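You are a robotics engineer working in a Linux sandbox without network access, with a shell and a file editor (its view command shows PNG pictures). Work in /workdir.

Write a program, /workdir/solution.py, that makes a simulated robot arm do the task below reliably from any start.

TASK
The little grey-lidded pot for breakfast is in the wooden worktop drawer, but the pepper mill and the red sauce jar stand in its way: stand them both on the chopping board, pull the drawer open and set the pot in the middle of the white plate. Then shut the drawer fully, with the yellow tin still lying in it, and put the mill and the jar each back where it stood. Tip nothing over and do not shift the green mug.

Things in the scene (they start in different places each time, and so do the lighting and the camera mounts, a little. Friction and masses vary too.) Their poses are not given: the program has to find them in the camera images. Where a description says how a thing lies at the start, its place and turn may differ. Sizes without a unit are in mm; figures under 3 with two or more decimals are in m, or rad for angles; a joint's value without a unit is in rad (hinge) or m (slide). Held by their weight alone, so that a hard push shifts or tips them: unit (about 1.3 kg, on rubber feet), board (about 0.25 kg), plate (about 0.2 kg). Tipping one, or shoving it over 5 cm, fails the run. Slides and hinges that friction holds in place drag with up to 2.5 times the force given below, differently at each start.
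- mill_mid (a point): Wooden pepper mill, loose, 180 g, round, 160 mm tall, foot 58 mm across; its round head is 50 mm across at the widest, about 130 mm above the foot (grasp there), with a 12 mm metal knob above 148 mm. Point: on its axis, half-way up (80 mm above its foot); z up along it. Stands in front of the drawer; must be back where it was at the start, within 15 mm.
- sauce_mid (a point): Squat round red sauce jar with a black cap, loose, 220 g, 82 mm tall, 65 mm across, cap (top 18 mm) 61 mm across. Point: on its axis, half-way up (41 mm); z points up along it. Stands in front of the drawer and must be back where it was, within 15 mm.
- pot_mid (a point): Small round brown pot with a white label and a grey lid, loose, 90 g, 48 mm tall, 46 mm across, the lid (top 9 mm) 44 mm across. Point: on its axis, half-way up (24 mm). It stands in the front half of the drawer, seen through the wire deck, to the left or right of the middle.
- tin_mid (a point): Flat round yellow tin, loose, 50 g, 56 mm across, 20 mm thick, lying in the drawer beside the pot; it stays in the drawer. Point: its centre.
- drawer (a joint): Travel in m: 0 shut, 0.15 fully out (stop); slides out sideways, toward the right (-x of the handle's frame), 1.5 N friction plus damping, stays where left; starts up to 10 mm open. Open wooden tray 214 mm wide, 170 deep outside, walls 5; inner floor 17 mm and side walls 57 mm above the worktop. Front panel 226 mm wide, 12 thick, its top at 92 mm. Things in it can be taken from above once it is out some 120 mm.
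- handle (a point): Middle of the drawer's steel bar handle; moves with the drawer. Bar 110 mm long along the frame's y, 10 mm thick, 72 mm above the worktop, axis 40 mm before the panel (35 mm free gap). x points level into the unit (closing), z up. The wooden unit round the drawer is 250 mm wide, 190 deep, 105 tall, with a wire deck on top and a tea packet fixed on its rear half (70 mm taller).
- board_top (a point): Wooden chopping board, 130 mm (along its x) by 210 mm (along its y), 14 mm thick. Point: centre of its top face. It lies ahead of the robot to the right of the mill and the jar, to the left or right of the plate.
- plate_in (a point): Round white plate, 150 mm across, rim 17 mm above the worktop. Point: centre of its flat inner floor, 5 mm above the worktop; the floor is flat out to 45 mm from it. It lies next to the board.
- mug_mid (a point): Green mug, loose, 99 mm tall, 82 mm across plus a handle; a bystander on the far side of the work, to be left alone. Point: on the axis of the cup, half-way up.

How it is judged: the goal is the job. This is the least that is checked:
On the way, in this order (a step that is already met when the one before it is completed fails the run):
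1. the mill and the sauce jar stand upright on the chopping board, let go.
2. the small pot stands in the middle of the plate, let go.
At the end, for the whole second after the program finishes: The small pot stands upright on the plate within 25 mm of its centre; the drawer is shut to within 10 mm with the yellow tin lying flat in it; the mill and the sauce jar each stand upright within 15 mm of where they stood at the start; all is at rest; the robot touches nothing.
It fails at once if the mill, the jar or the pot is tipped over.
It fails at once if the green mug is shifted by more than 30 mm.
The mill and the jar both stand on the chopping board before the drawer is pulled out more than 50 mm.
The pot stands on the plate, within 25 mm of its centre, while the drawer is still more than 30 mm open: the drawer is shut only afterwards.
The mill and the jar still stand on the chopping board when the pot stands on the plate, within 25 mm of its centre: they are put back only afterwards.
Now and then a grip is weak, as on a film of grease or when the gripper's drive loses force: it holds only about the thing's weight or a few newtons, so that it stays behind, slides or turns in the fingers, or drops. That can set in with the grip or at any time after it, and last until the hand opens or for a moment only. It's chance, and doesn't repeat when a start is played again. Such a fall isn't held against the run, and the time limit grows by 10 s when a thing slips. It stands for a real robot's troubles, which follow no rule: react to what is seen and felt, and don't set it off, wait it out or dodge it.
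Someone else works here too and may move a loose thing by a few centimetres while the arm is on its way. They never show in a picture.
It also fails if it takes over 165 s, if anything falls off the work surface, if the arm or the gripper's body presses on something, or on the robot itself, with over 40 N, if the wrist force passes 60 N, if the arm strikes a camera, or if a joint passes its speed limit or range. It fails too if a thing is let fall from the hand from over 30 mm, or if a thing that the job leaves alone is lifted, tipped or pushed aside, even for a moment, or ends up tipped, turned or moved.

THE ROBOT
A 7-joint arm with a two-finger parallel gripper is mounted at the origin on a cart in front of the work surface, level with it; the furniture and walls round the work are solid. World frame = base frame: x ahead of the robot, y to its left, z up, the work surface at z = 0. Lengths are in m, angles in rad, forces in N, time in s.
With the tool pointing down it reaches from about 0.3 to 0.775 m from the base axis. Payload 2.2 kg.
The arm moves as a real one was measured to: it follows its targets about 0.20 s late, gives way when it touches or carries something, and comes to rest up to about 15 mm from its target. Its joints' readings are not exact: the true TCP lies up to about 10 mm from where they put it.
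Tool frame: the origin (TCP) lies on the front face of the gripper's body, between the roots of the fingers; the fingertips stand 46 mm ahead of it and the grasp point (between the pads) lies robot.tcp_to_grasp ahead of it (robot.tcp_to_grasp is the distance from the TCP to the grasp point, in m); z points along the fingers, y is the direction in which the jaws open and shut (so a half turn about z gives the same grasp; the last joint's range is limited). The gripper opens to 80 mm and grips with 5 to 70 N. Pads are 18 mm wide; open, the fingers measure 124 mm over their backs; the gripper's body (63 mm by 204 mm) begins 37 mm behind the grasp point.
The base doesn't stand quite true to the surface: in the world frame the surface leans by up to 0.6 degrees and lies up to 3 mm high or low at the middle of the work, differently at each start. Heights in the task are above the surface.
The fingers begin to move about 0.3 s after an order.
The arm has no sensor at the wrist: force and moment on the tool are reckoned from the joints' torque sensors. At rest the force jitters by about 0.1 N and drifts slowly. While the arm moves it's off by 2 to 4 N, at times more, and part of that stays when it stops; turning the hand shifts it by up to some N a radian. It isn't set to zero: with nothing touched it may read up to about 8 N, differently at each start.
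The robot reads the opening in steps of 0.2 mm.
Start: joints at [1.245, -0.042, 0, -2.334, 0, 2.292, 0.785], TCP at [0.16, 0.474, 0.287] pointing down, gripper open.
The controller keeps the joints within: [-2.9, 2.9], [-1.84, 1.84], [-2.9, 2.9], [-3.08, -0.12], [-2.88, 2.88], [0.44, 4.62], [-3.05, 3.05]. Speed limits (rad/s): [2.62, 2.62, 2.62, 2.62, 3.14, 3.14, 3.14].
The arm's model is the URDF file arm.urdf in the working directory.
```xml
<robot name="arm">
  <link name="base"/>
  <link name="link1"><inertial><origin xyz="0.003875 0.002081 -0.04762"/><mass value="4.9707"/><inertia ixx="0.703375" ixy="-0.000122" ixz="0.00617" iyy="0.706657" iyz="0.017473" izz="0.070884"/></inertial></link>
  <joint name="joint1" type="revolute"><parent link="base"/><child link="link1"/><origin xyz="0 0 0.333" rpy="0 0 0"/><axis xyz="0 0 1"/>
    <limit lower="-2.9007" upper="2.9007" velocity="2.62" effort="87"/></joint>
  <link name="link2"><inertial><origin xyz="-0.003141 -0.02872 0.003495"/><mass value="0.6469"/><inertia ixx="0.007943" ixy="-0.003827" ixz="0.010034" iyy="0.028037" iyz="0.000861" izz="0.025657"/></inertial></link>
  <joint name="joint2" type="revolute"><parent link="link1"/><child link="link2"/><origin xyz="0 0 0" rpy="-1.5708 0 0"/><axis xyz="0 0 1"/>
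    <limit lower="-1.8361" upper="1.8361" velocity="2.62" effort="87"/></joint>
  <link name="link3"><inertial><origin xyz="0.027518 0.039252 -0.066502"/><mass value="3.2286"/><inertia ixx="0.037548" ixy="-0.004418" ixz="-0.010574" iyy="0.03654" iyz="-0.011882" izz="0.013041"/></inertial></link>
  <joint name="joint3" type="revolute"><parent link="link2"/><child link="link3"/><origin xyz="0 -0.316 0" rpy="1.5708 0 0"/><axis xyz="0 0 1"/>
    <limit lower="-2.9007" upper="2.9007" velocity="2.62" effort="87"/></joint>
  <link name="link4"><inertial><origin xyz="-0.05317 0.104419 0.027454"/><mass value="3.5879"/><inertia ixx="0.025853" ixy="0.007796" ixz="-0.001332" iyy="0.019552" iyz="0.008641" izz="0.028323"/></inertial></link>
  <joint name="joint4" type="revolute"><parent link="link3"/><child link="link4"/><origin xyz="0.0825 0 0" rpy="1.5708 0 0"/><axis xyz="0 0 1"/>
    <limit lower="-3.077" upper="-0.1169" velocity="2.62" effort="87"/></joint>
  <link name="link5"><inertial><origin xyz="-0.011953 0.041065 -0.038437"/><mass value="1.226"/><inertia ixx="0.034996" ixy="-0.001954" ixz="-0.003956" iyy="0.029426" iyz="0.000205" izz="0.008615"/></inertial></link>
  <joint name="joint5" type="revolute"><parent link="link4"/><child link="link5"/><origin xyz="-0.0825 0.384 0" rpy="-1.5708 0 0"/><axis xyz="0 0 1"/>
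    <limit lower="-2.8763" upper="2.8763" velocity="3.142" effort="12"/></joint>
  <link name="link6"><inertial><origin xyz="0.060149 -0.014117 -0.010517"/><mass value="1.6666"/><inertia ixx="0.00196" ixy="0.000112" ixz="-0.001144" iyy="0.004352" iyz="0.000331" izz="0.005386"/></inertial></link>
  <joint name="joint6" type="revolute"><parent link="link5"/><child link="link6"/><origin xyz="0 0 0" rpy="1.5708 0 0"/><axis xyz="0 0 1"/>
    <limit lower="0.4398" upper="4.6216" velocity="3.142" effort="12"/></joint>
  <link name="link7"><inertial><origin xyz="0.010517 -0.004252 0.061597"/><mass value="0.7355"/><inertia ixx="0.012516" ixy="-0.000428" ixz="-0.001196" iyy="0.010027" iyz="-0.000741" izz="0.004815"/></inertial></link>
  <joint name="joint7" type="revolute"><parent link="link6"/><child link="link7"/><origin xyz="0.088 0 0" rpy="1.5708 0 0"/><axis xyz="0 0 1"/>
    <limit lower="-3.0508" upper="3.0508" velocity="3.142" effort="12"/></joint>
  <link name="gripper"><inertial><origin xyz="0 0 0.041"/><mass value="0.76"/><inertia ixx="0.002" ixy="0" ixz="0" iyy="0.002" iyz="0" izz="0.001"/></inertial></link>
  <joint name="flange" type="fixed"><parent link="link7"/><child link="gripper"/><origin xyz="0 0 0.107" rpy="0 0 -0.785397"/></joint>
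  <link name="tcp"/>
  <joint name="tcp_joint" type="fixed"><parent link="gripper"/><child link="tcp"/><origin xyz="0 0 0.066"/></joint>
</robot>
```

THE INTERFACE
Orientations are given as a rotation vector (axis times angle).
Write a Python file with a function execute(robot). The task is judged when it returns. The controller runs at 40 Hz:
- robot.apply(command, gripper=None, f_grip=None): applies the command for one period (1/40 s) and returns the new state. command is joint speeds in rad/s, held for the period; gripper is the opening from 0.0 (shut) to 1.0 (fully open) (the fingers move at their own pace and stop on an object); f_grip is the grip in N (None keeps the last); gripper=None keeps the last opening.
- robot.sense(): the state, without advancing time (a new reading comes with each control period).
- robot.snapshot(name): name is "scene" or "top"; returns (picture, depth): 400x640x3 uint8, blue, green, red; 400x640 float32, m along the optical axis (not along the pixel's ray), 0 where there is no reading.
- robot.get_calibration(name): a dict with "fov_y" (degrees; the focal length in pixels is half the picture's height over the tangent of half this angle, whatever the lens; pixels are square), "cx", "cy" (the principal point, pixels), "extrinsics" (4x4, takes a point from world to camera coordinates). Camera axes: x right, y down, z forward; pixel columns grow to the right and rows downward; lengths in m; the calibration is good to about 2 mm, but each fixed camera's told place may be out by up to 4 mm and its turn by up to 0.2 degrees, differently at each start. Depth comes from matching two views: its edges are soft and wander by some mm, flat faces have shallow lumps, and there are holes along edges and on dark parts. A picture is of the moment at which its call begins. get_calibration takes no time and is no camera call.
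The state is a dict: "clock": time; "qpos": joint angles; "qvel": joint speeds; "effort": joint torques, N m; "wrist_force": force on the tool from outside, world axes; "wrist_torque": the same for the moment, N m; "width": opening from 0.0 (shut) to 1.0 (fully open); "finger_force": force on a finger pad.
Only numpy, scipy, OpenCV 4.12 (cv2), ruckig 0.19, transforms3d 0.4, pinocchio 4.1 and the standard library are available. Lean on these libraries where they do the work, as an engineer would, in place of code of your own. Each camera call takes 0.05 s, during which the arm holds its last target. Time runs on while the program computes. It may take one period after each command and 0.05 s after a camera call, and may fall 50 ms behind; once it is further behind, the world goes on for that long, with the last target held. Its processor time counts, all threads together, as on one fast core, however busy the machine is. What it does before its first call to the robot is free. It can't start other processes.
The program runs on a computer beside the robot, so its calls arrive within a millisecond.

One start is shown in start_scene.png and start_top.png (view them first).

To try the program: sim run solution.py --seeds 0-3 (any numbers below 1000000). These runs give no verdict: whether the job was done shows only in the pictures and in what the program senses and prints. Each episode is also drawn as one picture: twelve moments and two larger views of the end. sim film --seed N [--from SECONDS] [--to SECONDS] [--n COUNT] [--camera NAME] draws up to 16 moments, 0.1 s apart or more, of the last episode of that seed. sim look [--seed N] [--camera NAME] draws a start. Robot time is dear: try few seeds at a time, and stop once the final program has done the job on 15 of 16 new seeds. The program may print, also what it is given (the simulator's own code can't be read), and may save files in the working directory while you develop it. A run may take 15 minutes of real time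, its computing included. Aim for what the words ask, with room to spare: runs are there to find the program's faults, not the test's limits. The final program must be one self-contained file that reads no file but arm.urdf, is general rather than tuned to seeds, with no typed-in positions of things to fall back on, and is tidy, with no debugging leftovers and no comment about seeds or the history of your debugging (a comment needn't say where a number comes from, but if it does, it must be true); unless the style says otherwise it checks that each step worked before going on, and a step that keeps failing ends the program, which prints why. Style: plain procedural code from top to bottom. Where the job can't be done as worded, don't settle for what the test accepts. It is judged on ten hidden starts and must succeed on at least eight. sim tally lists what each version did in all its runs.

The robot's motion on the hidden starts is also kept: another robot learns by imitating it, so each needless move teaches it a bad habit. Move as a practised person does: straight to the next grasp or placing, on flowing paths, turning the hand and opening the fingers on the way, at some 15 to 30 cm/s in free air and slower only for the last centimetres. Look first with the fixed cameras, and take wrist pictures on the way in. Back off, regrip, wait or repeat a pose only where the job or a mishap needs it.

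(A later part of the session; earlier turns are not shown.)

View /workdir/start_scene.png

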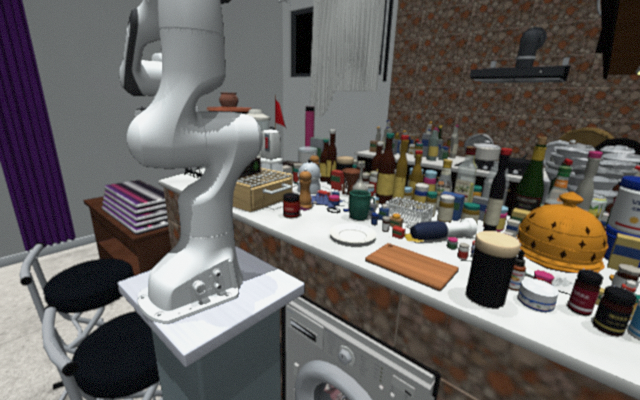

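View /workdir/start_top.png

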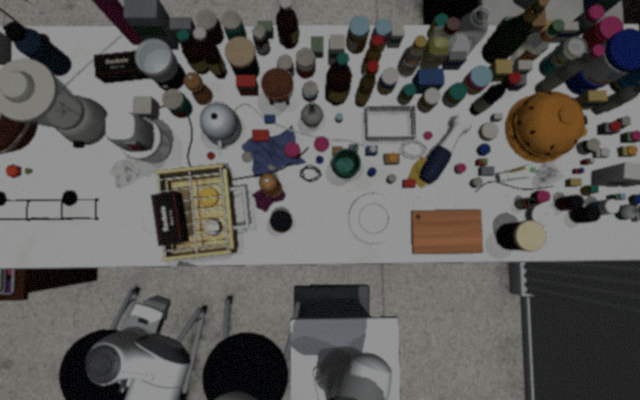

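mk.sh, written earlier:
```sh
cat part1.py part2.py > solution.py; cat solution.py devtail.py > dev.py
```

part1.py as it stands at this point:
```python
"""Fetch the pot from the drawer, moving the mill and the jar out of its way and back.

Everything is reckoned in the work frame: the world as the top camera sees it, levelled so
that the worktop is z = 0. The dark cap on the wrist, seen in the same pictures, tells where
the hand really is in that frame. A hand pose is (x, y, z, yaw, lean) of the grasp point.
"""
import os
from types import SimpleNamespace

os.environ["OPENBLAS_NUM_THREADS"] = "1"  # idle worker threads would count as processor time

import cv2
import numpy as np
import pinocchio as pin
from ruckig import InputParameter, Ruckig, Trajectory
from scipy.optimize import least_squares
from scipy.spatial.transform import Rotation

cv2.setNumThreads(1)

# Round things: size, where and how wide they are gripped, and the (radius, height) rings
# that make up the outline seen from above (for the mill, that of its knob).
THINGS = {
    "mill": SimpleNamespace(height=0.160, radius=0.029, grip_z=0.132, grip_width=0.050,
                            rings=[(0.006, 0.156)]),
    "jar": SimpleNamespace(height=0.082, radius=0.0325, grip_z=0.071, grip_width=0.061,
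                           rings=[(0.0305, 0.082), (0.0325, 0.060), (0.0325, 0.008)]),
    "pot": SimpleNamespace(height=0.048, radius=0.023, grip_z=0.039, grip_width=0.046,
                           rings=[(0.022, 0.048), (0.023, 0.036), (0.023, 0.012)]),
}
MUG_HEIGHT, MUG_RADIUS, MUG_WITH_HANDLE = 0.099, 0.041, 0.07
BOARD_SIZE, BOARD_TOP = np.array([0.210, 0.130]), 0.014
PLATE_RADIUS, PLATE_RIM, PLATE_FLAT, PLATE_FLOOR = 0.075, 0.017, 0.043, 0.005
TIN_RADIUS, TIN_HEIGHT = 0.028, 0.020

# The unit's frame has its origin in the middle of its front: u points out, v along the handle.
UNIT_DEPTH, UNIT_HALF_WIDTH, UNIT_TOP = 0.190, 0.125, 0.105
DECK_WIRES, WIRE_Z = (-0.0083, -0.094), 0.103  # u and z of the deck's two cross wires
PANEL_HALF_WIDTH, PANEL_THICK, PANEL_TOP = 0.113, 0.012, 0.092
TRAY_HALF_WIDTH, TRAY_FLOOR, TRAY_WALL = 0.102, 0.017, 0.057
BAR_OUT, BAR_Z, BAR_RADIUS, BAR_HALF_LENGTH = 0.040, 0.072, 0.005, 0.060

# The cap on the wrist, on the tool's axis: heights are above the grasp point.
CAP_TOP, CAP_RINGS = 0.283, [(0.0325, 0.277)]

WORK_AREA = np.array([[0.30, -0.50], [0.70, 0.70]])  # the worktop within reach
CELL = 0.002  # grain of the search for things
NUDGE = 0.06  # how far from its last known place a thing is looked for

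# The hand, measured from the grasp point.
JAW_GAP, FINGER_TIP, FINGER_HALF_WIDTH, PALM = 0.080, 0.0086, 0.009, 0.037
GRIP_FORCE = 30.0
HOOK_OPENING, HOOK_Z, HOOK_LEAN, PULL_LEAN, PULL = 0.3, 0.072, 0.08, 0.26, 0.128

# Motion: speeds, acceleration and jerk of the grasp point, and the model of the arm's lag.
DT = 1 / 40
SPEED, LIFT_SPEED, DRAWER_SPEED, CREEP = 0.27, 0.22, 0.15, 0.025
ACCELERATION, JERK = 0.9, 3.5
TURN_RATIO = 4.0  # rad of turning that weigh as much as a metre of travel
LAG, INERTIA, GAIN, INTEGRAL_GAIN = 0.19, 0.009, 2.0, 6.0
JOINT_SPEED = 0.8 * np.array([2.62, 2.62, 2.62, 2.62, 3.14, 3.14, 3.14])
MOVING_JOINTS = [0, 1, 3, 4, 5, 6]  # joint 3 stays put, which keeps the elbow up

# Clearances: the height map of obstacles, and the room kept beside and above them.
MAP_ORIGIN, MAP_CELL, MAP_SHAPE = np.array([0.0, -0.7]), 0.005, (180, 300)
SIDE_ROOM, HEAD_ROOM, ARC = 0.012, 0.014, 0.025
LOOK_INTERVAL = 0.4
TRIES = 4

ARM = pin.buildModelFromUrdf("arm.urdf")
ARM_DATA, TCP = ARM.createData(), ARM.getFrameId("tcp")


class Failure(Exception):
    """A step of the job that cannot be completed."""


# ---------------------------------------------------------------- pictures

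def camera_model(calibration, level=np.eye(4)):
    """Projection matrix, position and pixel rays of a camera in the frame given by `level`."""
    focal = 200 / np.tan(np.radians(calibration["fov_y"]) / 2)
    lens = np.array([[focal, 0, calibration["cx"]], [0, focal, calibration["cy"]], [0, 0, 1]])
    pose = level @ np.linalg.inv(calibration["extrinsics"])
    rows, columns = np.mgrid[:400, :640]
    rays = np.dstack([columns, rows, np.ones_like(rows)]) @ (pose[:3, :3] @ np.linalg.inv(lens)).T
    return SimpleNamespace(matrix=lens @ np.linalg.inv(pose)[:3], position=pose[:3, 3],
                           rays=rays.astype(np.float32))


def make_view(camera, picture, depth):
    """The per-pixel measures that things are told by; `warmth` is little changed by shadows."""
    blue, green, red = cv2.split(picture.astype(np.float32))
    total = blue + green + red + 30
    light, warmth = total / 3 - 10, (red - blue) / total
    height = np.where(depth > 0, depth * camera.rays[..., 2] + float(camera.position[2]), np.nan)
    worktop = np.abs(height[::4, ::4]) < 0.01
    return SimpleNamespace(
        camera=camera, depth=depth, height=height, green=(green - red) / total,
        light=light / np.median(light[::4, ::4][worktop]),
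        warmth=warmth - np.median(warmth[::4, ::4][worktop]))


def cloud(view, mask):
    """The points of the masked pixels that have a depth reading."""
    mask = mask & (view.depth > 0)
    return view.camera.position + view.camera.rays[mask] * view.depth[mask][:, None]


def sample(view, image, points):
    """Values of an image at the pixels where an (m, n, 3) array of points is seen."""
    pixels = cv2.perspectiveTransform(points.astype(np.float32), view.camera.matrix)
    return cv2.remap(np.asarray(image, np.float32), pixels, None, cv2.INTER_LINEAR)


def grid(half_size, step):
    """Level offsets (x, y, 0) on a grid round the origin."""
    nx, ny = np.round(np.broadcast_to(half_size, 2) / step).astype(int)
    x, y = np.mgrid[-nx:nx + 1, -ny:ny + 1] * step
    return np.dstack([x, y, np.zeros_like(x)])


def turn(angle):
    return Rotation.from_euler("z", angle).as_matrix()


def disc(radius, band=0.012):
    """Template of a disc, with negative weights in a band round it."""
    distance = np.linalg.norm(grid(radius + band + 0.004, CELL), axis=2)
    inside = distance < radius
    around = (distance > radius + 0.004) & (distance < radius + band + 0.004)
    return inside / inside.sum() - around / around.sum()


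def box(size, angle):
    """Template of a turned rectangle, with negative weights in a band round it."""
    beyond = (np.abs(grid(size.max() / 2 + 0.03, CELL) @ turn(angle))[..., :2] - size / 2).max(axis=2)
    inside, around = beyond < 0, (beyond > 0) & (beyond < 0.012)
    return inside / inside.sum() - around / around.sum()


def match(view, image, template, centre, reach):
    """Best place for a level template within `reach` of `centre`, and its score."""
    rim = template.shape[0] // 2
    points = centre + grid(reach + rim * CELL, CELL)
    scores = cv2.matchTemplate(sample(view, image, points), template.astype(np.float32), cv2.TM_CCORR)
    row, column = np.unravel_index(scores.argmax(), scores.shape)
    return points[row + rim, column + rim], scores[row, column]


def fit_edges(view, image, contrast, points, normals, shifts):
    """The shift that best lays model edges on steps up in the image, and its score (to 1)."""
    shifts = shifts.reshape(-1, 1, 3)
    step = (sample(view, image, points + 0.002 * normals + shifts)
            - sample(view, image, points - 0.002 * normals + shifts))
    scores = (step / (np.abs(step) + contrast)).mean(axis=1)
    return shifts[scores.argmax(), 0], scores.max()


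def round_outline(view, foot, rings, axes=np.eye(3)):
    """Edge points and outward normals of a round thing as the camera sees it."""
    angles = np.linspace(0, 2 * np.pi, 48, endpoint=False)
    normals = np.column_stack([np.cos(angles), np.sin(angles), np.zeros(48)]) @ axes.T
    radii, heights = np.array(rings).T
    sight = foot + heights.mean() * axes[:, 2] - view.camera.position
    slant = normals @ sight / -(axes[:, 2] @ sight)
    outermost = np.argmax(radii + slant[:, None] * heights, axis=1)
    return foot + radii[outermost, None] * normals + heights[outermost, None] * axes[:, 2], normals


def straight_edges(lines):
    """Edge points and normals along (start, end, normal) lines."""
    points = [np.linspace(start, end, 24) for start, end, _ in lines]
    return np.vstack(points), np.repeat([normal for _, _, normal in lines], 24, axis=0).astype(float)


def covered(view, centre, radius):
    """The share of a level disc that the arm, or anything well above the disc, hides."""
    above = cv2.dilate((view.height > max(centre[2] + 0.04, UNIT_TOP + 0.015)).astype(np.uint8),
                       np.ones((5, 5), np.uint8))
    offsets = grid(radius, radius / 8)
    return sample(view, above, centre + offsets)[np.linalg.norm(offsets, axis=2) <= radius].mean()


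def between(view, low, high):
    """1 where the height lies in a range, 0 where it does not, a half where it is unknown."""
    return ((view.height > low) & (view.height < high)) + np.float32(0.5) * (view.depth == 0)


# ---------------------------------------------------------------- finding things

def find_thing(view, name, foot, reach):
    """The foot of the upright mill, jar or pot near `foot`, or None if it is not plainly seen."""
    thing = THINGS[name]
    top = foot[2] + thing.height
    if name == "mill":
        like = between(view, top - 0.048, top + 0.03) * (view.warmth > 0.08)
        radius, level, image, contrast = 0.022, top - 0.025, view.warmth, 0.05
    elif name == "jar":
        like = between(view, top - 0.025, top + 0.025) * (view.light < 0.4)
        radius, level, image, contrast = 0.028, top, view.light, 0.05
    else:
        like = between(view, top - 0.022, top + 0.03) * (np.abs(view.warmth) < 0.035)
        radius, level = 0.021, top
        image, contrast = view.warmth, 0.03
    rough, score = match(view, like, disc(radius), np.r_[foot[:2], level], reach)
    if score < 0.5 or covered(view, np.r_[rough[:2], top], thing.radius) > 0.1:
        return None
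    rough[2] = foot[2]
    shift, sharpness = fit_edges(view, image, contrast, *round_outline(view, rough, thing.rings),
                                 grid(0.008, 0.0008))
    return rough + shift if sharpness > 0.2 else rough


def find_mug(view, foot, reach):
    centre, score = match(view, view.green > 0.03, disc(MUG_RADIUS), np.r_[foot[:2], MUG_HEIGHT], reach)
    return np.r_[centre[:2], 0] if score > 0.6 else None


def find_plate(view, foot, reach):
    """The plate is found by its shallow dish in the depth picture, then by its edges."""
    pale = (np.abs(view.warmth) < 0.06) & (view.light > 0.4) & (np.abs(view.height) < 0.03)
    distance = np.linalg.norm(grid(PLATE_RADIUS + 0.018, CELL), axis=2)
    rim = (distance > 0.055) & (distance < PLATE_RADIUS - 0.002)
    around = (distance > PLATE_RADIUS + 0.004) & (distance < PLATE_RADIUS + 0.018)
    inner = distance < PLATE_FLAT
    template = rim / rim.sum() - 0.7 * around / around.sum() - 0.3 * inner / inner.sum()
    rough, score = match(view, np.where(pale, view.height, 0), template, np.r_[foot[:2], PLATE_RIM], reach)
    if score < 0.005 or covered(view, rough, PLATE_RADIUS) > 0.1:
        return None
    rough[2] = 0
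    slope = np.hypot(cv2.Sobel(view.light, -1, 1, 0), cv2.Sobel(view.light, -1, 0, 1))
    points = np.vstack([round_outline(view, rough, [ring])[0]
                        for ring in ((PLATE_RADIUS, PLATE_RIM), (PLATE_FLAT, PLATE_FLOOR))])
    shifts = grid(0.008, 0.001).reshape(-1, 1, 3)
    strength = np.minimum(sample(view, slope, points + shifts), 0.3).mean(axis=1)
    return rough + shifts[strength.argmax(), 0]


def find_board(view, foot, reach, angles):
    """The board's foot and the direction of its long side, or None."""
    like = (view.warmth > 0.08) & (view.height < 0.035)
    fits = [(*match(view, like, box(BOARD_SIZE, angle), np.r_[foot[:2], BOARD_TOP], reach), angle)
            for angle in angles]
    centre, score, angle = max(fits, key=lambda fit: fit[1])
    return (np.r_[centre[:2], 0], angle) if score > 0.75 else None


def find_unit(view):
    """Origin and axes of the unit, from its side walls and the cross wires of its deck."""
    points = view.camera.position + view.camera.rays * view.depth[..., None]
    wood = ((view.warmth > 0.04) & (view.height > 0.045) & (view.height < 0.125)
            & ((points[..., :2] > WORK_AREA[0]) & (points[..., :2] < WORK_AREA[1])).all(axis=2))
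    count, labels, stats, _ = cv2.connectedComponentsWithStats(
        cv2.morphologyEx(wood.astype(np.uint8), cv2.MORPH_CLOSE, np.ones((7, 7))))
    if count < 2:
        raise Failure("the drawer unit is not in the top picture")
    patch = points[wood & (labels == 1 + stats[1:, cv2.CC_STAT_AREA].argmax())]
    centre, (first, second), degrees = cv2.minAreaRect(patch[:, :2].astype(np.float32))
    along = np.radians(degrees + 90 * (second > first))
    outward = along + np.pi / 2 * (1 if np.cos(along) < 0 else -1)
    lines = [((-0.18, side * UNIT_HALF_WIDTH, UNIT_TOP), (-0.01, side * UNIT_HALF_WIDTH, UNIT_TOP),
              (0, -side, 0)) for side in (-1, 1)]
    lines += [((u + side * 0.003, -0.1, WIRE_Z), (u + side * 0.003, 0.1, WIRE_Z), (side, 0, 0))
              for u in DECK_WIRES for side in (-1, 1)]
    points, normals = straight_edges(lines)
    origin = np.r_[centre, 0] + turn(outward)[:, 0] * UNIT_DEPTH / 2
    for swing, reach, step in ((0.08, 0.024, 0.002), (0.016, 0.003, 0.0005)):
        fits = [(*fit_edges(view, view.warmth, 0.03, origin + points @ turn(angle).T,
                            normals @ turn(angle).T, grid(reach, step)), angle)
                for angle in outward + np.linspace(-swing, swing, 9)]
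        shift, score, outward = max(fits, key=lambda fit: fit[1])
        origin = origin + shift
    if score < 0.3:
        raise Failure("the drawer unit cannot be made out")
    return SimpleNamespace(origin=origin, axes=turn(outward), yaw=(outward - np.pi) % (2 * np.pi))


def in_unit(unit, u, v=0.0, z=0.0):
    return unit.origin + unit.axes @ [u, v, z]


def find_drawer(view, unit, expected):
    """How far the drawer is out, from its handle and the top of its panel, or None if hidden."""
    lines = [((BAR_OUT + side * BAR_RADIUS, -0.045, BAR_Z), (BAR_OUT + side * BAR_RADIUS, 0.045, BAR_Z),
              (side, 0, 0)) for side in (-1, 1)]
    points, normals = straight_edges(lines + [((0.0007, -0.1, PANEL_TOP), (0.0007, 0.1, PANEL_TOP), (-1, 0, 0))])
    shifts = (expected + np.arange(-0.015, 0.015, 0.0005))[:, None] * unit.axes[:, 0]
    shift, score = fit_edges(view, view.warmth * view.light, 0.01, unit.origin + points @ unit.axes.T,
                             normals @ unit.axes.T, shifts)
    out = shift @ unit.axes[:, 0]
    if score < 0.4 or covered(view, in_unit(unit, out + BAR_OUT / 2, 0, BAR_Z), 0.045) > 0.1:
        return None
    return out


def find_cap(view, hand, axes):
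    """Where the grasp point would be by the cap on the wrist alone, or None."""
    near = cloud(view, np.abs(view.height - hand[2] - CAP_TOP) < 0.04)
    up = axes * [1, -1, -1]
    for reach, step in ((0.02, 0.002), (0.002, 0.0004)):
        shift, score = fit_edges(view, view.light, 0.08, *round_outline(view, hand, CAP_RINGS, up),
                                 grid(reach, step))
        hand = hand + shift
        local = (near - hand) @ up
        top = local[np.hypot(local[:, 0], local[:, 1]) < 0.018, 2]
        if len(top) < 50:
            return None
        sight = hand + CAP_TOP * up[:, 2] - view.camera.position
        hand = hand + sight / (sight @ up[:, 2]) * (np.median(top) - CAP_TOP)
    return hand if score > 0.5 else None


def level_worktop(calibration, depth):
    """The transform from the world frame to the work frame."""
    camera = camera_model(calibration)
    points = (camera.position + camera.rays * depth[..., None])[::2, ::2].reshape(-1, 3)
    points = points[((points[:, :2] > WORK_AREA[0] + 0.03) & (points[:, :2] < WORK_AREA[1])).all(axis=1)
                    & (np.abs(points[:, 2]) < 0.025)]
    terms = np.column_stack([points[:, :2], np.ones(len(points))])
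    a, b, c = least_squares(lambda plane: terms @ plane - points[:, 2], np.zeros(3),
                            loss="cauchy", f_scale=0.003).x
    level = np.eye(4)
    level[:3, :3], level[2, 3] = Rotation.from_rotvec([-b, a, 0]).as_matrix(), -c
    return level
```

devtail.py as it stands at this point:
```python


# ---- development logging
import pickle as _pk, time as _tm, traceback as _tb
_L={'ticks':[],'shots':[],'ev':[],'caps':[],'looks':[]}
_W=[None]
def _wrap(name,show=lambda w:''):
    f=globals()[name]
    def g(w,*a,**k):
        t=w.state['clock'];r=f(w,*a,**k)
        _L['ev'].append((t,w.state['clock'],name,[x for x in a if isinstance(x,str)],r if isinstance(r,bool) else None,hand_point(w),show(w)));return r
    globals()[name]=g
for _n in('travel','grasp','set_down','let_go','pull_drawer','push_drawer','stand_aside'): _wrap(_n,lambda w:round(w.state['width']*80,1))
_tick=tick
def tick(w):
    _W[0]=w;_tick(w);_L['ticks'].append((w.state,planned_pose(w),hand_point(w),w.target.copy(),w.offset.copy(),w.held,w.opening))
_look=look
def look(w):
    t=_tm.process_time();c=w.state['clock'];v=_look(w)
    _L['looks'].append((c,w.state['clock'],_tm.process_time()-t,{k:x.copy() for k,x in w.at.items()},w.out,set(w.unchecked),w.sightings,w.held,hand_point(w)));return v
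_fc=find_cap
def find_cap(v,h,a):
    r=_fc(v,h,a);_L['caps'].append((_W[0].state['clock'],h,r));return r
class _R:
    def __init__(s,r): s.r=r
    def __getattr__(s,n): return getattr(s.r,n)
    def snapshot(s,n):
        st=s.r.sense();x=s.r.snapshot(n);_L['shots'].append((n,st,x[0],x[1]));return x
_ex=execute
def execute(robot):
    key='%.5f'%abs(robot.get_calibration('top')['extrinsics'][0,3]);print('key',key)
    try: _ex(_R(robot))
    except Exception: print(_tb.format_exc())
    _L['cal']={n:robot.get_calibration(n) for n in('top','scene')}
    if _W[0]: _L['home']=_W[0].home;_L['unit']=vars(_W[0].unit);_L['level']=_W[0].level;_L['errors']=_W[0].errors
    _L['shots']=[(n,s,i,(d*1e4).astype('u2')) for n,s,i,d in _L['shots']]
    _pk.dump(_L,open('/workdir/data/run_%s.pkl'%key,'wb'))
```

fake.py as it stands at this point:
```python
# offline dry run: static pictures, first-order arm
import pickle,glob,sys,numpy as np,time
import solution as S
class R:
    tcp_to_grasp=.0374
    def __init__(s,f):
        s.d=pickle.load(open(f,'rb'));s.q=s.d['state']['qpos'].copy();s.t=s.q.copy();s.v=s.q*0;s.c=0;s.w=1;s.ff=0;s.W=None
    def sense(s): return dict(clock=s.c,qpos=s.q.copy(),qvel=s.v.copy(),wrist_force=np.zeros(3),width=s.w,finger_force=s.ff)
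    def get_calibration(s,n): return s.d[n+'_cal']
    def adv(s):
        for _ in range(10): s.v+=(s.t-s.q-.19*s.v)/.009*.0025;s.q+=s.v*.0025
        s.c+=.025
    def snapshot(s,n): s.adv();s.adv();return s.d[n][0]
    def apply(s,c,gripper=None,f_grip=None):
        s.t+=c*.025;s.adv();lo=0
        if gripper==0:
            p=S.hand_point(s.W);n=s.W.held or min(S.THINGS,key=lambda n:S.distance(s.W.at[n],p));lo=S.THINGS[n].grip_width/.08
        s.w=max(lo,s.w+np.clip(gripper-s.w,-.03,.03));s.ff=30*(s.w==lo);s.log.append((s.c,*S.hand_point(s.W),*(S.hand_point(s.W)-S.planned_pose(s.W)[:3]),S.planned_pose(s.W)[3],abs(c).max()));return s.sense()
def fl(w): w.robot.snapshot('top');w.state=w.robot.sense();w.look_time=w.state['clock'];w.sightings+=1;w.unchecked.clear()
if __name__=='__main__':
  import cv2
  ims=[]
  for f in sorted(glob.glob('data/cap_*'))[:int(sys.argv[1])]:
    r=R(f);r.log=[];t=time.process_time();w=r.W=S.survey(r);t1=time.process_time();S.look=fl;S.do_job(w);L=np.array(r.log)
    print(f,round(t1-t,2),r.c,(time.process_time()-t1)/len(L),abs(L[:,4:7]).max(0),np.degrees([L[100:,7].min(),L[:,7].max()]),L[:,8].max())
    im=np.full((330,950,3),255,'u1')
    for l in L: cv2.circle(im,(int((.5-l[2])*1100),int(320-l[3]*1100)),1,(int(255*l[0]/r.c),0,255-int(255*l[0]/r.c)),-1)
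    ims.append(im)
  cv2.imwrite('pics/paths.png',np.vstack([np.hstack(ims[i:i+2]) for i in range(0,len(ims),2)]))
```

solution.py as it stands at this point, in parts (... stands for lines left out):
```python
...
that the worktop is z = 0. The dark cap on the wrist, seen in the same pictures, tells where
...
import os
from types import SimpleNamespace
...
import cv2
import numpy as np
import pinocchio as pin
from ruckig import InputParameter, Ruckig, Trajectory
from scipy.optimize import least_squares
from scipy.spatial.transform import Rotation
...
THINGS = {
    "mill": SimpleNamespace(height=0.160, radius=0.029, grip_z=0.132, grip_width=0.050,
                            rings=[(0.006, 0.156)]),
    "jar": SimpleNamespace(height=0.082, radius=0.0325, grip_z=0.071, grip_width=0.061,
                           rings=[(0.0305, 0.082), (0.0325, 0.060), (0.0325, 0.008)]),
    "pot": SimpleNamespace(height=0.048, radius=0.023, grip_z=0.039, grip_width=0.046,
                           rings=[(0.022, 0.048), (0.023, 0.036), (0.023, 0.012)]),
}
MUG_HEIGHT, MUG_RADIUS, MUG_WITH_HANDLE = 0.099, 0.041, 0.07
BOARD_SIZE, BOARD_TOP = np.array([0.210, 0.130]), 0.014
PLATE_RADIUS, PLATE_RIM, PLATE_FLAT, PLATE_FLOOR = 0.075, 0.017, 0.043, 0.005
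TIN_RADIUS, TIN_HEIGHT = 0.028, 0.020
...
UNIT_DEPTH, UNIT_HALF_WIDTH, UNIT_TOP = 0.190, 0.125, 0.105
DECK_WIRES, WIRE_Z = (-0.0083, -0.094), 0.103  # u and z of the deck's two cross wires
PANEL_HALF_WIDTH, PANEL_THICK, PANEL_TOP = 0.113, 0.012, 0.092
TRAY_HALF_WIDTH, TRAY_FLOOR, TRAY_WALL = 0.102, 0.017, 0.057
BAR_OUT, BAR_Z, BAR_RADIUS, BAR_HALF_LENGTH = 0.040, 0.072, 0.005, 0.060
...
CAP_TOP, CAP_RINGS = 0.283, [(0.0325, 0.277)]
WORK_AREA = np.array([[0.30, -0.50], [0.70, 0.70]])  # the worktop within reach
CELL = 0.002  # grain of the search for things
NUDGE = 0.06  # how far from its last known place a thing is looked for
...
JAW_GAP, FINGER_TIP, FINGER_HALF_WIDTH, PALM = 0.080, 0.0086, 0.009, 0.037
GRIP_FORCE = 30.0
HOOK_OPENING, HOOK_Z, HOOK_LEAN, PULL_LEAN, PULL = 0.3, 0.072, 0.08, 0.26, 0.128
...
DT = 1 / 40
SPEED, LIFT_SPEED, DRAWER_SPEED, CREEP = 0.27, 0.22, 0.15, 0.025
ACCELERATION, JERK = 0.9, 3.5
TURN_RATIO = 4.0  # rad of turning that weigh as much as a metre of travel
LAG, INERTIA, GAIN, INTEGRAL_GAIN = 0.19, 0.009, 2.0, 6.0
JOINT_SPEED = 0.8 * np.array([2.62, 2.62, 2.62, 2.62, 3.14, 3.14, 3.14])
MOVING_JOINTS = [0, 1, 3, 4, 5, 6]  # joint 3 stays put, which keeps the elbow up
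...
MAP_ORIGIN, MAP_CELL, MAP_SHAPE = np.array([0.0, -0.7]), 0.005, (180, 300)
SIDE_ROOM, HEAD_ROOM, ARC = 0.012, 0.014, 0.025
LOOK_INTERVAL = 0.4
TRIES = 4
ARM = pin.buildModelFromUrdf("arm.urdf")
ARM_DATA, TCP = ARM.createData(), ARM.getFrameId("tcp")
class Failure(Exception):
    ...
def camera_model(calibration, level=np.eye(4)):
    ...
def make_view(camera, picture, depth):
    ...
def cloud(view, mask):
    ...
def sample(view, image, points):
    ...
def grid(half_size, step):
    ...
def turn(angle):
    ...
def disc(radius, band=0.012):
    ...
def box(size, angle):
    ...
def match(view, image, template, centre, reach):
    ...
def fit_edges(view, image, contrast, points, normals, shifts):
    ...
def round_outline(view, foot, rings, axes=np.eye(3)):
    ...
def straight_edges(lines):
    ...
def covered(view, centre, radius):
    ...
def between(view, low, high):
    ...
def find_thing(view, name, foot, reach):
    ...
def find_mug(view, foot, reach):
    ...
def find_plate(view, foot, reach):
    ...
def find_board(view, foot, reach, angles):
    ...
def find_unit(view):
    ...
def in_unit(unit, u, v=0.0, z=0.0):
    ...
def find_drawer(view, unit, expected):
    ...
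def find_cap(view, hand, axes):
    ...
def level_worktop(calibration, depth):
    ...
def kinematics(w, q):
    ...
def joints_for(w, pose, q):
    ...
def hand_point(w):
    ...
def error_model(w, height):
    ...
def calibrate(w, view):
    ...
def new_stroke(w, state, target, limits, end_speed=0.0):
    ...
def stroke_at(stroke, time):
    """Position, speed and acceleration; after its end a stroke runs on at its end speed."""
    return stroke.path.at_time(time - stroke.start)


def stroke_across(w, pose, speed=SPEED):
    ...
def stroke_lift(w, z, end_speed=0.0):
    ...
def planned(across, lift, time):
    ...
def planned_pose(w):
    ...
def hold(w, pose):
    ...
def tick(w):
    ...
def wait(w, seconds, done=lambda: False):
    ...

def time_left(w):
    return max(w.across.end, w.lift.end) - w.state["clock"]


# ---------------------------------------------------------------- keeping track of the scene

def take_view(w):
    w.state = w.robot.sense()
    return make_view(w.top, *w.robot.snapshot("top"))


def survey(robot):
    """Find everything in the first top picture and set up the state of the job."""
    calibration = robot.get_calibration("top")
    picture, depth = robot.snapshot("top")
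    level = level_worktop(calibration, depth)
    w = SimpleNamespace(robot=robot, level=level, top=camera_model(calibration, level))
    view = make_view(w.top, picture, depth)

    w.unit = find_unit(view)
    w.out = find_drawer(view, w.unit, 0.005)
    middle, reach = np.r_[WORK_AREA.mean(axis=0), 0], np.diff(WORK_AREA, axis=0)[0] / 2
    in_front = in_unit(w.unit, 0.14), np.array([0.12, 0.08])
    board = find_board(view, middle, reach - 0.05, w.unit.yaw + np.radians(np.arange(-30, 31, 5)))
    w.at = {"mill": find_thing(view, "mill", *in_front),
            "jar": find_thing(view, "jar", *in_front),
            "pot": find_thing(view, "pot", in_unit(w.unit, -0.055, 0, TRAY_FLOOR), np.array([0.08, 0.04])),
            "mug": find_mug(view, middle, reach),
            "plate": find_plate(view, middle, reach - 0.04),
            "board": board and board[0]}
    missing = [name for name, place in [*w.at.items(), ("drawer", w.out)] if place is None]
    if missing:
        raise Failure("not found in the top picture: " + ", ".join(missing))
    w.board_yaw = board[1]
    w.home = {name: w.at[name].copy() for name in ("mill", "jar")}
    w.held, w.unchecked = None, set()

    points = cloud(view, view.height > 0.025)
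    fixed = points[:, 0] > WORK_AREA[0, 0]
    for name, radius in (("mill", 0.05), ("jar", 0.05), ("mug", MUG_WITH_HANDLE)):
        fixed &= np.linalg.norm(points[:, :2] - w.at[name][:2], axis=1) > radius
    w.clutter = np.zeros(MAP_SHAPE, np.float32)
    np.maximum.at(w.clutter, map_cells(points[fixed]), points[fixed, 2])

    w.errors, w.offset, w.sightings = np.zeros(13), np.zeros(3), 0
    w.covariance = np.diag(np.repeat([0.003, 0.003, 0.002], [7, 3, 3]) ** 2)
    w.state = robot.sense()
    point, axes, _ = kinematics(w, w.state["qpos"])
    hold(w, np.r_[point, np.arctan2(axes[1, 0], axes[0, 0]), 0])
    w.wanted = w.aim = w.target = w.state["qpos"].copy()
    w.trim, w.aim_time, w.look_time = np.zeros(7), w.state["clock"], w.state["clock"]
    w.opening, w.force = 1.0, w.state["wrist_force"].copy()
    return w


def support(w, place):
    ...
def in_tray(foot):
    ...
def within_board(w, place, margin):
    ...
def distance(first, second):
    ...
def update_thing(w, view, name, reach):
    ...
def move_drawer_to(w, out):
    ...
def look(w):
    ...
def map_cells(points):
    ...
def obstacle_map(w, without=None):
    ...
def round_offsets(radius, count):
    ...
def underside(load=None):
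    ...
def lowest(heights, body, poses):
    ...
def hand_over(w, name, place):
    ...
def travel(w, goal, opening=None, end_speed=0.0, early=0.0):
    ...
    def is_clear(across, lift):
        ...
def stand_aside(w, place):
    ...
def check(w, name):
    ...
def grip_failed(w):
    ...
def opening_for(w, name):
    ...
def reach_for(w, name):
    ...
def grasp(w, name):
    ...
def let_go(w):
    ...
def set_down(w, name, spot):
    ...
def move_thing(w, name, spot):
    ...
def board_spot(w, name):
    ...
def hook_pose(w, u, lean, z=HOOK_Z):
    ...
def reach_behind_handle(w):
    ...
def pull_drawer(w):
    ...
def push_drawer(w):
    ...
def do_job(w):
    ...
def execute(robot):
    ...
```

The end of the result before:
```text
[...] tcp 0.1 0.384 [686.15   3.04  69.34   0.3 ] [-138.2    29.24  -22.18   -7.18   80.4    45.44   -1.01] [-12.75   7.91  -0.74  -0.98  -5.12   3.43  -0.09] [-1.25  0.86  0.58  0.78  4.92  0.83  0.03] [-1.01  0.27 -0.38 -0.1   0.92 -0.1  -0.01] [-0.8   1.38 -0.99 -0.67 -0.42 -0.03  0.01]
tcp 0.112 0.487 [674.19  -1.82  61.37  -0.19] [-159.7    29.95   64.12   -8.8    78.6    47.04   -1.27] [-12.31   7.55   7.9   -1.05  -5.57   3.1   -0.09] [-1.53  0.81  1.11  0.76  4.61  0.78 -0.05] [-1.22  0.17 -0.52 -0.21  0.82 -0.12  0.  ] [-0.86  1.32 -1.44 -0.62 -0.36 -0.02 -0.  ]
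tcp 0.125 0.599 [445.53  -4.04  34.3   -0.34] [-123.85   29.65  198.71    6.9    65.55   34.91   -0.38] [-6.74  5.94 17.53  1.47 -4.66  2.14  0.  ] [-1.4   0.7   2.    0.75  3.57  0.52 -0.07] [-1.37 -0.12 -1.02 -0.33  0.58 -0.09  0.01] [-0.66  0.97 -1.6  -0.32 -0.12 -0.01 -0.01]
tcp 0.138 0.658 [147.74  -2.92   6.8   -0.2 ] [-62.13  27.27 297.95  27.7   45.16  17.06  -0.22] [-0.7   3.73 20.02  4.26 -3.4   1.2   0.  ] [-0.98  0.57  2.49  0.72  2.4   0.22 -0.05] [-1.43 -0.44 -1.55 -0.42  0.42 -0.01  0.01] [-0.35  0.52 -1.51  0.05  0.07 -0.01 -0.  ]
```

```bash
cd /workdir; cat > plant.py <<'E'
import numpy as np,pinocchio as pin
M=pin.buildModelFromUrdf('arm.urdf');D=M.createData();M.gravity.linear[:]=0;G=M.getFrameId('gripper')
KQ=np.array([40,30,50,25,35,25,10.]);DQ=np.array([4,6,5,5,3,2,1.])
def KD(q,kx=400):
    J=pin.computeFrameJacobian(M,D,q,G,pin.LOCAL_WORLD_ALIGNED)
    return J.T@np.diag([kx]*3+[15]*3)@J+np.diag(KQ),J.T@np.diag([37]*3+[2]*3)@J+np.diag(DQ),J
E
cat > sysid2.py <<'E'
exec(open('sysid.py').read().split("for fr in")[0])
from plant import KD
for kx in(400,):
  for dl in (.055,.06,.065,.07,.075):
    R=[]
    for (t,tt,cc,q,v) in(prep(A),prep(B[:85])):
        for i in range(8,len(t)-1):
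            if t[i+1]-t[i-1]>.051: continue
            a=(v[i+1]-v[i-1])/.05;e=np.array([np.interp(t[i]-dl,tt,cc[:,k]) for k in range(7)])-q[i]
            K,Dm,J=KD(q[i],kx);R.append((K@e-Dm@v[i]-pin.rnea(M,D,q[i],v[i],a),v[i],a))
    r,v,a=np.array(R).transpose(1,0,2);print(kx,dl)
    for k in range(7):
        m=abs(v[:,k])>.02;X=np.c_[np.sign(v[m,k]),v[m,k],a[m,k],np.ones(m.sum())];p=np.linalg.lstsq(X,r[m,k],rcond=None)[0]
        st=abs(v[:,k])<.003
        print('  ',k,m.sum(),p,np.std(X@p-r[m,k]).round(3),np.percentile(r[st,k],[2,98]))
E
OPENBLAS_NUM_THREADS=1 python3 sysid2.py
```

```text
400 0.055
   0 503 [ 1.6  -0.53  0.48 -0.24] 0.798 [-0.65  0.85]
   1 437 [ 1.08  2.45  0.29 -1.06] 0.199 [-2.39  0.05]
   2 67 [-0.59  1.98  0.55  0.13] 1.708 [-0.78  1.21]
   3 454 [0.95 1.22 0.29 0.26] 0.208 [-0.81  1.39]
   4 23 [ 0.93  5.9  -0.03 -0.03] 0.356 [-0.4  0.4]
   5 163 [0.68 0.32 0.1  0.08] 0.065 [-0.62  0.9 ]
   6 545 [0.4  0.57 0.08 0.02] 0.167 [-0.4   0.42]
400 0.06
   0 503 [ 1.3  -0.01  0.39 -0.12] 0.6 [-0.64  0.85]
   1 437 [ 1.08  2.28  0.25 -1.07] 0.165 [-2.39  0.04]
   2 67 [-0.32  1.81  0.41  0.2 ] 1.299 [-0.51  1.02]
   3 454 [0.94 1.03 0.24 0.27] 0.162 [-0.81  1.39]
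   4 23 [ 1.02  4.99 -0.01 -0.03] 0.309 [-0.3   0.34]
   5 163 [0.68 0.28 0.09 0.08] 0.053 [-0.62  0.9 ]
   6 545 [0.39 0.48 0.07 0.02] 0.152 [-0.4   0.42]
400 0.065
   0 503 [ 0.99  0.5   0.3  -0.01] 0.46 [-0.64  0.85]
   1 437 [ 1.07  2.11  0.22 -1.09] 0.139 [-2.39  0.04]
   2 67 [-0.05  1.64  0.28  0.27] 0.923 [-0.27  0.88]
   3 454 [0.93 0.83 0.19 0.28] 0.127 [-0.8   1.39]
   4 23 [ 1.11  4.08  0.01 -0.03] 0.266 [-0.24  0.27]
   5 163 [0.68 0.25 0.07 0.07] 0.05 [-0.62  0.9 ]
   6 545 [0.38 0.39 0.07 0.01] 0.149 [-0.4   0.42]
400 0.07
   0 503 [0.68 1.02 0.21 0.11] 0.436 [-0.64  0.85]
   1 437 [ 1.07  1.94  0.19 -1.1 ] 0.128 [-2.39  0.04]
   2 67 [0.21 1.47 0.14 0.35] 0.646 [-0.05  0.8 ]
   3 454 [0.91 0.63 0.13 0.28] 0.113 [-0.8   1.39]
   4 23 [ 1.2   3.17  0.02 -0.03] 0.227 [-0.23  0.22]
   5 163 [0.69 0.21 0.05 0.07] 0.057 [-0.62  0.9 ]
   6 545 [0.37 0.3  0.06 0.01] 0.158 [-0.4   0.42]
400 0.075
   0 503 [0.38 1.53 0.13 0.23] 0.544 [-0.64  0.85]
   1 437 [ 1.06  1.77  0.15 -1.11] 0.133 [-2.39  0.04]
   2 67 [0.48 1.3  0.01 0.42] 0.615 [0.01 0.8 ]
   3 454 [0.9  0.44 0.08 0.29] 0.127 [-0.8   1.39]
   4 23 [ 1.28  2.26  0.04 -0.03] 0.197 [-0.23  0.21]
   5 163 [0.69 0.18 0.03 0.07] 0.071 [-0.62  0.9 ]
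   6 545 [0.37 0.21 0.06 0.  ] 0.178 [-0.4   0.42]
```

```bash
cd /workdir; python3 - <<'E'
s=open('part2.py').read()
a=s.index("def tick");b=s.index("def wait")
s=s[:a]+'''def tick(w, lead=0.0):
    """One control period: aim as far ahead of the strokes as the arm's impedance model asks.

    `lead` puts the aim further ahead, for a target that is going to be held during a picture.
    """
    now = w.state["clock"]
    w.offset += 5 * DT * (error_model(w, 0) @ w.errors - w.offset)
    w.wanted = joints_for(w, planned_pose(w), w.wanted)
    error = w.wanted - w.state["qpos"]
    w.trim = np.clip(w.trim + INTEGRAL_GAIN * DT * error, -0.04, 0.04)

    step = 0.07
    before, q, after = (joints_for(w, planned(w.across, w.lift, now + DELAY + lead + shift)[0], w.wanted)
                        for shift in (-step, 0, step))
    speed, acceleration = (after - before) / (2 * step), (after - 2 * q + before) / step ** 2
    jacobian = pin.computeFrameJacobian(ARM, ARM_DATA, q, FLANGE, pin.LOCAL_WORLD_ALIGNED)
    stiffness, damping = (jacobian.T @ np.diag(tool) @ jacobian + np.diag(joints)
                          for tool, joints in (STIFFNESS, DAMPING))
    torque = (pin.rnea(ARM, ARM_DATA, q, speed, acceleration) + damping @ speed
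              + FRICTION * np.tanh(speed / 0.02))
    aim = q + np.linalg.solve(stiffness, torque) + GAIN * error + w.trim

    command = np.clip(SMOOTHING * (aim - w.target) / DT, -JOINT_SPEED, JOINT_SPEED)
    w.target = w.target + command * DT
    w.state = w.robot.apply(command, gripper=w.opening, f_grip=GRIP_FORCE)
    w.force += 0.5 * (w.state["wrist_force"] - w.force)


'''+s[b:]
s=s.replace("    return stroke.path.at_time(time - stroke.start)","    return stroke.path.at_time(max(time - stroke.start, 0))")
s=s.replace('''def take_view(w):
    w.state = w.robot.sense()
''','''def take_view(w):
    tick(w, lead=DT)
''')
s=s.replace('''w.wanted = w.aim = w.target = w.state["qpos"].copy()
    w.trim, w.aim_time, w.look_time = np.zeros(7), w.state["clock"], w.state["clock"]''','''w.wanted = w.target = w.state["qpos"].copy()
    w.trim, w.look_time = np.zeros(7), w.state["clock"]''')
open('part2.py','w').write(s)
s=open('part1.py').read()
s=s.replace('''LAG, INERTIA, GAIN, INTEGRAL_GAIN = 0.19, 0.009, 2.0, 6.0
''','''DELAY, SMOOTHING, GAIN, INTEGRAL_GAIN = 0.105, 0.5, 0.0, 2.0
STIFFNESS = [400, 400, 400, 15, 15, 15], [40, 30, 50, 25, 35, 25, 10]
DAMPING = [37, 37, 37, 2, 2, 2], [5, 8, 6.5, 5.7, 3, 2.2, 1.3]
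FRICTION = np.array([0.7, 1.07, 0.6, 0.92, 0.8, 0.69, 0.38])
''')
s=s.replace('''ARM_DATA, TCP = ARM.createData(), ARM.getFrameId("tcp")''','''ARM.gravity = pin.Motion.Zero()  # the controller bears the arm's weight
ARM_DATA, FLANGE, TCP = ARM.createData(), ARM.getFrameId("gripper"), ARM.getFrameId("tcp")''')
open('part1.py','w').write(s)
s=open('devtail.py').read()
s=s.replace("def tick(w):\n    _W[0]=w;_tick(w)","def tick(w,lead=0.):\n    _W[0]=w;_tick(w,lead)");open('devtail.py','w').write(s)
s=open('fake.py').read()
s=s.replace('''        for _ in range(10): s.v+=(s.t-s.q-.19*s.v)/.009*.0025;s.q+=s.v*.0025
        s.c+=.025''','''        s.h.append((s.c,s.t.copy()));s.h=s.h[-8:];K,Dm,J=P.KD(s.q);Dm=Dm+np.diag([1,2,1.5,.7,.3,.22,.3])
        Mm=P.pin.crba(P.M,P.D,s.q);Mm=np.triu(Mm)+np.triu(Mm,1).T+np.diag([.2,.2,.15,.14,.05,.06,.06]);h=.005;A=Mm+h*Dm
        f=np.array([.7,1.12,.6,1.,.8,.72,.39])*s.fs;bias=np.array([.1,-1.1,.3,.28,0,.1,0])-J[2]*(-2. if s.W.held else 0)
        for _ in range(5):
            c=[x for t,x in s.h if t<=s.c-s.dl+1e-9];c=c[-1] if c else s.h[0][1]
            b=Mm@s.v+h*(K@(c-s.q)-bias);v=s.v.copy()
            for it in range(6):
                for k in range(7):
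                    r=b[k]-A[k]@v+A[k,k]*v[k];v[k]=np.sign(r)*max(abs(r)-h*f[k],0)/A[k,k]
            s.v=v;s.q=s.q+v*h;s.c+=h''').replace("s.W=None","s.W=None;s.h=[];s.dl=.07;s.fs=1").replace("import solution as S","import solution as S,plant as P,types")
s=s.replace("s.W=None","s.W=types.SimpleNamespace(held=None)").replace("def fl(w): w.robot","def fl(w): S.tick(w,S.DT);w.robot")
s=s.replace("abs(c).max()))","abs(c).max(),*c,*s.v))")
open('fake.py','w').write(s)
E
sh mk.sh; cat > tune.py <<'E'
from fake import *
import cv2,itertools
from multiprocessing import Pool
np.set_printoptions(suppress=True,precision=2,linewidth=200)
def go(a):
    S.DELAY,S.SMOOTHING,S.GAIN,S.INTEGRAL_GAIN=a[:4];S.print=lambda *a:0
    r=R('data/cap_0.10065.pkl');r.log=[];w=r.W=S.survey(r);S.look=fl;ends=[]
    if not hasattr(S,'og'): S.og=S.travel
    def tr(w,*a,**k):
        x=S.og(w,*a,**k);ends.append(len(r.log));return x
    S.travel=tr;S.do_job(w);L=np.array(r.log);E=L[:,4:7]*1e3
    near=np.hstack([np.arange(e-14,min(e+8,len(E))) for e in ends])
    print(a,'rms',E.std(0),'max',abs(E).max(0),'near',abs(E[near]).max(0),np.sqrt((E[near]**2).mean(0)),'cmd',L[:,8].max().round(2),abs(np.diff(L[:,9:16],axis=0)).mean().round(4),flush=True);return L
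if __name__=='__main__':
  Ls=Pool(4).map(go,eval(sys.argv[1]));L=Ls[0];t=L[:,0]
  ser=[(L[:,1:4]*1e3,-400,600),(L[:,4:7]*1e3,-10,10),(np.linalg.norm(np.gradient(L[:,1:4],t,axis=0),axis=1)[:,None],0,.4),(L[:,[9,10,12]],-2,2),(L[:,[16,17,19]],-2,2)]
  im=np.full((1250,1900,3),255,'u1')
  for i,(a,lo,hi) in enumerate(ser):
    for k in range(a.shape[1]): cv2.polylines(im,[np.c_[t*95,250*i+250*(hi-a[:,k])/(hi-lo)].astype('i4')],0,[(0,0,255),(0,150,0),(255,0,0)][k],1,cv2.LINE_AA)
  cv2.imwrite('pics/tune.png',im)
E
OPENBLAS_NUM_THREADS=1 python3 tune.py "[(.105,.5,0,2),(.105,.5,0,1),(.105,.5,.3,2),(.105,.5,0,3),(.085,1,0,2),(.085,1,.4,2),(.095,.7,0,2),(.12,.5,0,2),(.135,.35,0,2),(.095,.5,0,2),(.105,.5,0,0.3),(.15,.35,0,2)]"
```

View /workdir/pics/tune.png

```text
(0.105, 0.5, 0, 1) rms [1.54 2.04 2.21] max [3.83 4.01 7.73] near [3.28 3.9  5.27] [1.32 2.54 1.85] cmd 2.51 0.0382
(0.105, 0.5, 0.3, 2) rms [1.43 1.61 1.81] max [4.31 4.05 6.73] near [3.53 3.97 3.78] [1.15 1.96 1.85] cmd 2.51 0.0382
(0.105, 0.5, 0, 3) rms [1.99 1.62 2.32] max [6.34 4.73 7.09] near [3.9  4.   5.42] [1.61 1.94 2.76] cmd 2.51 0.0385
(0.105, 0.5, 0, 2) rms [1.77 1.73 2.17] max [5.1  4.58 7.76] near [3.46 4.24 4.34] [1.4  2.16 2.19] cmd 2.51 0.0383
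(0.085, 1, 0, 2) rms [1.58 1.3  1.49] max [3.95 3.31 4.43] near [3.26 2.66 3.  ] [1.56 1.1  1.49] cmd 2.51 0.0621
(0.135, 0.35, 0, 2) rms [1.71 1.59 2.01] max [5.2  5.17 8.29] near [3.54 2.35 6.74] [1.42 1.07 1.9 ] cmd 2.26 0.0305
(0.085, 1, 0.4, 2) rms [1.18 1.15 1.21] max [2.84 2.85 3.85] near [2.65 2.53 2.27] [1.23 0.95 1.12] cmd 2.51 0.0624
(0.095, 0.7, 0, 2) rms [1.65 1.38 1.64] max [4.43 3.51 5.65] near [3.27 2.8  3.12] [1.49 1.32 1.6 ] cmd 2.51 0.0485
(0.12, 0.5, 0, 2) rms [1.64 1.74 1.57] max [4.39 6.54 5.72] near [3.62 2.58 2.72] [1.76 1.34 1.21] cmd 2.5 0.0395
(0.095, 0.5, 0, 2) rms [2.07 2.46 3.06] max [5.69 6.85 9.39] near [3.75 6.51 6.72] [1.58 3.77 3.27] cmd 2.51 0.0377
(0.15, 0.35, 0, 2) rms [1.63 2.55 1.84] max [4.97 9.07 7.46] near [3.93 5.09 3.45] [1.98 2.9  1.27] cmd 2.18 0.0313
(0.105, 0.5, 0, 0.3) rms [1.41 2.05 2.44] max [4.04 4.68 8.4 ] near [4.01 3.5  6.35] [1.52 1.97 2.33] cmd 2.51 0.0381
```

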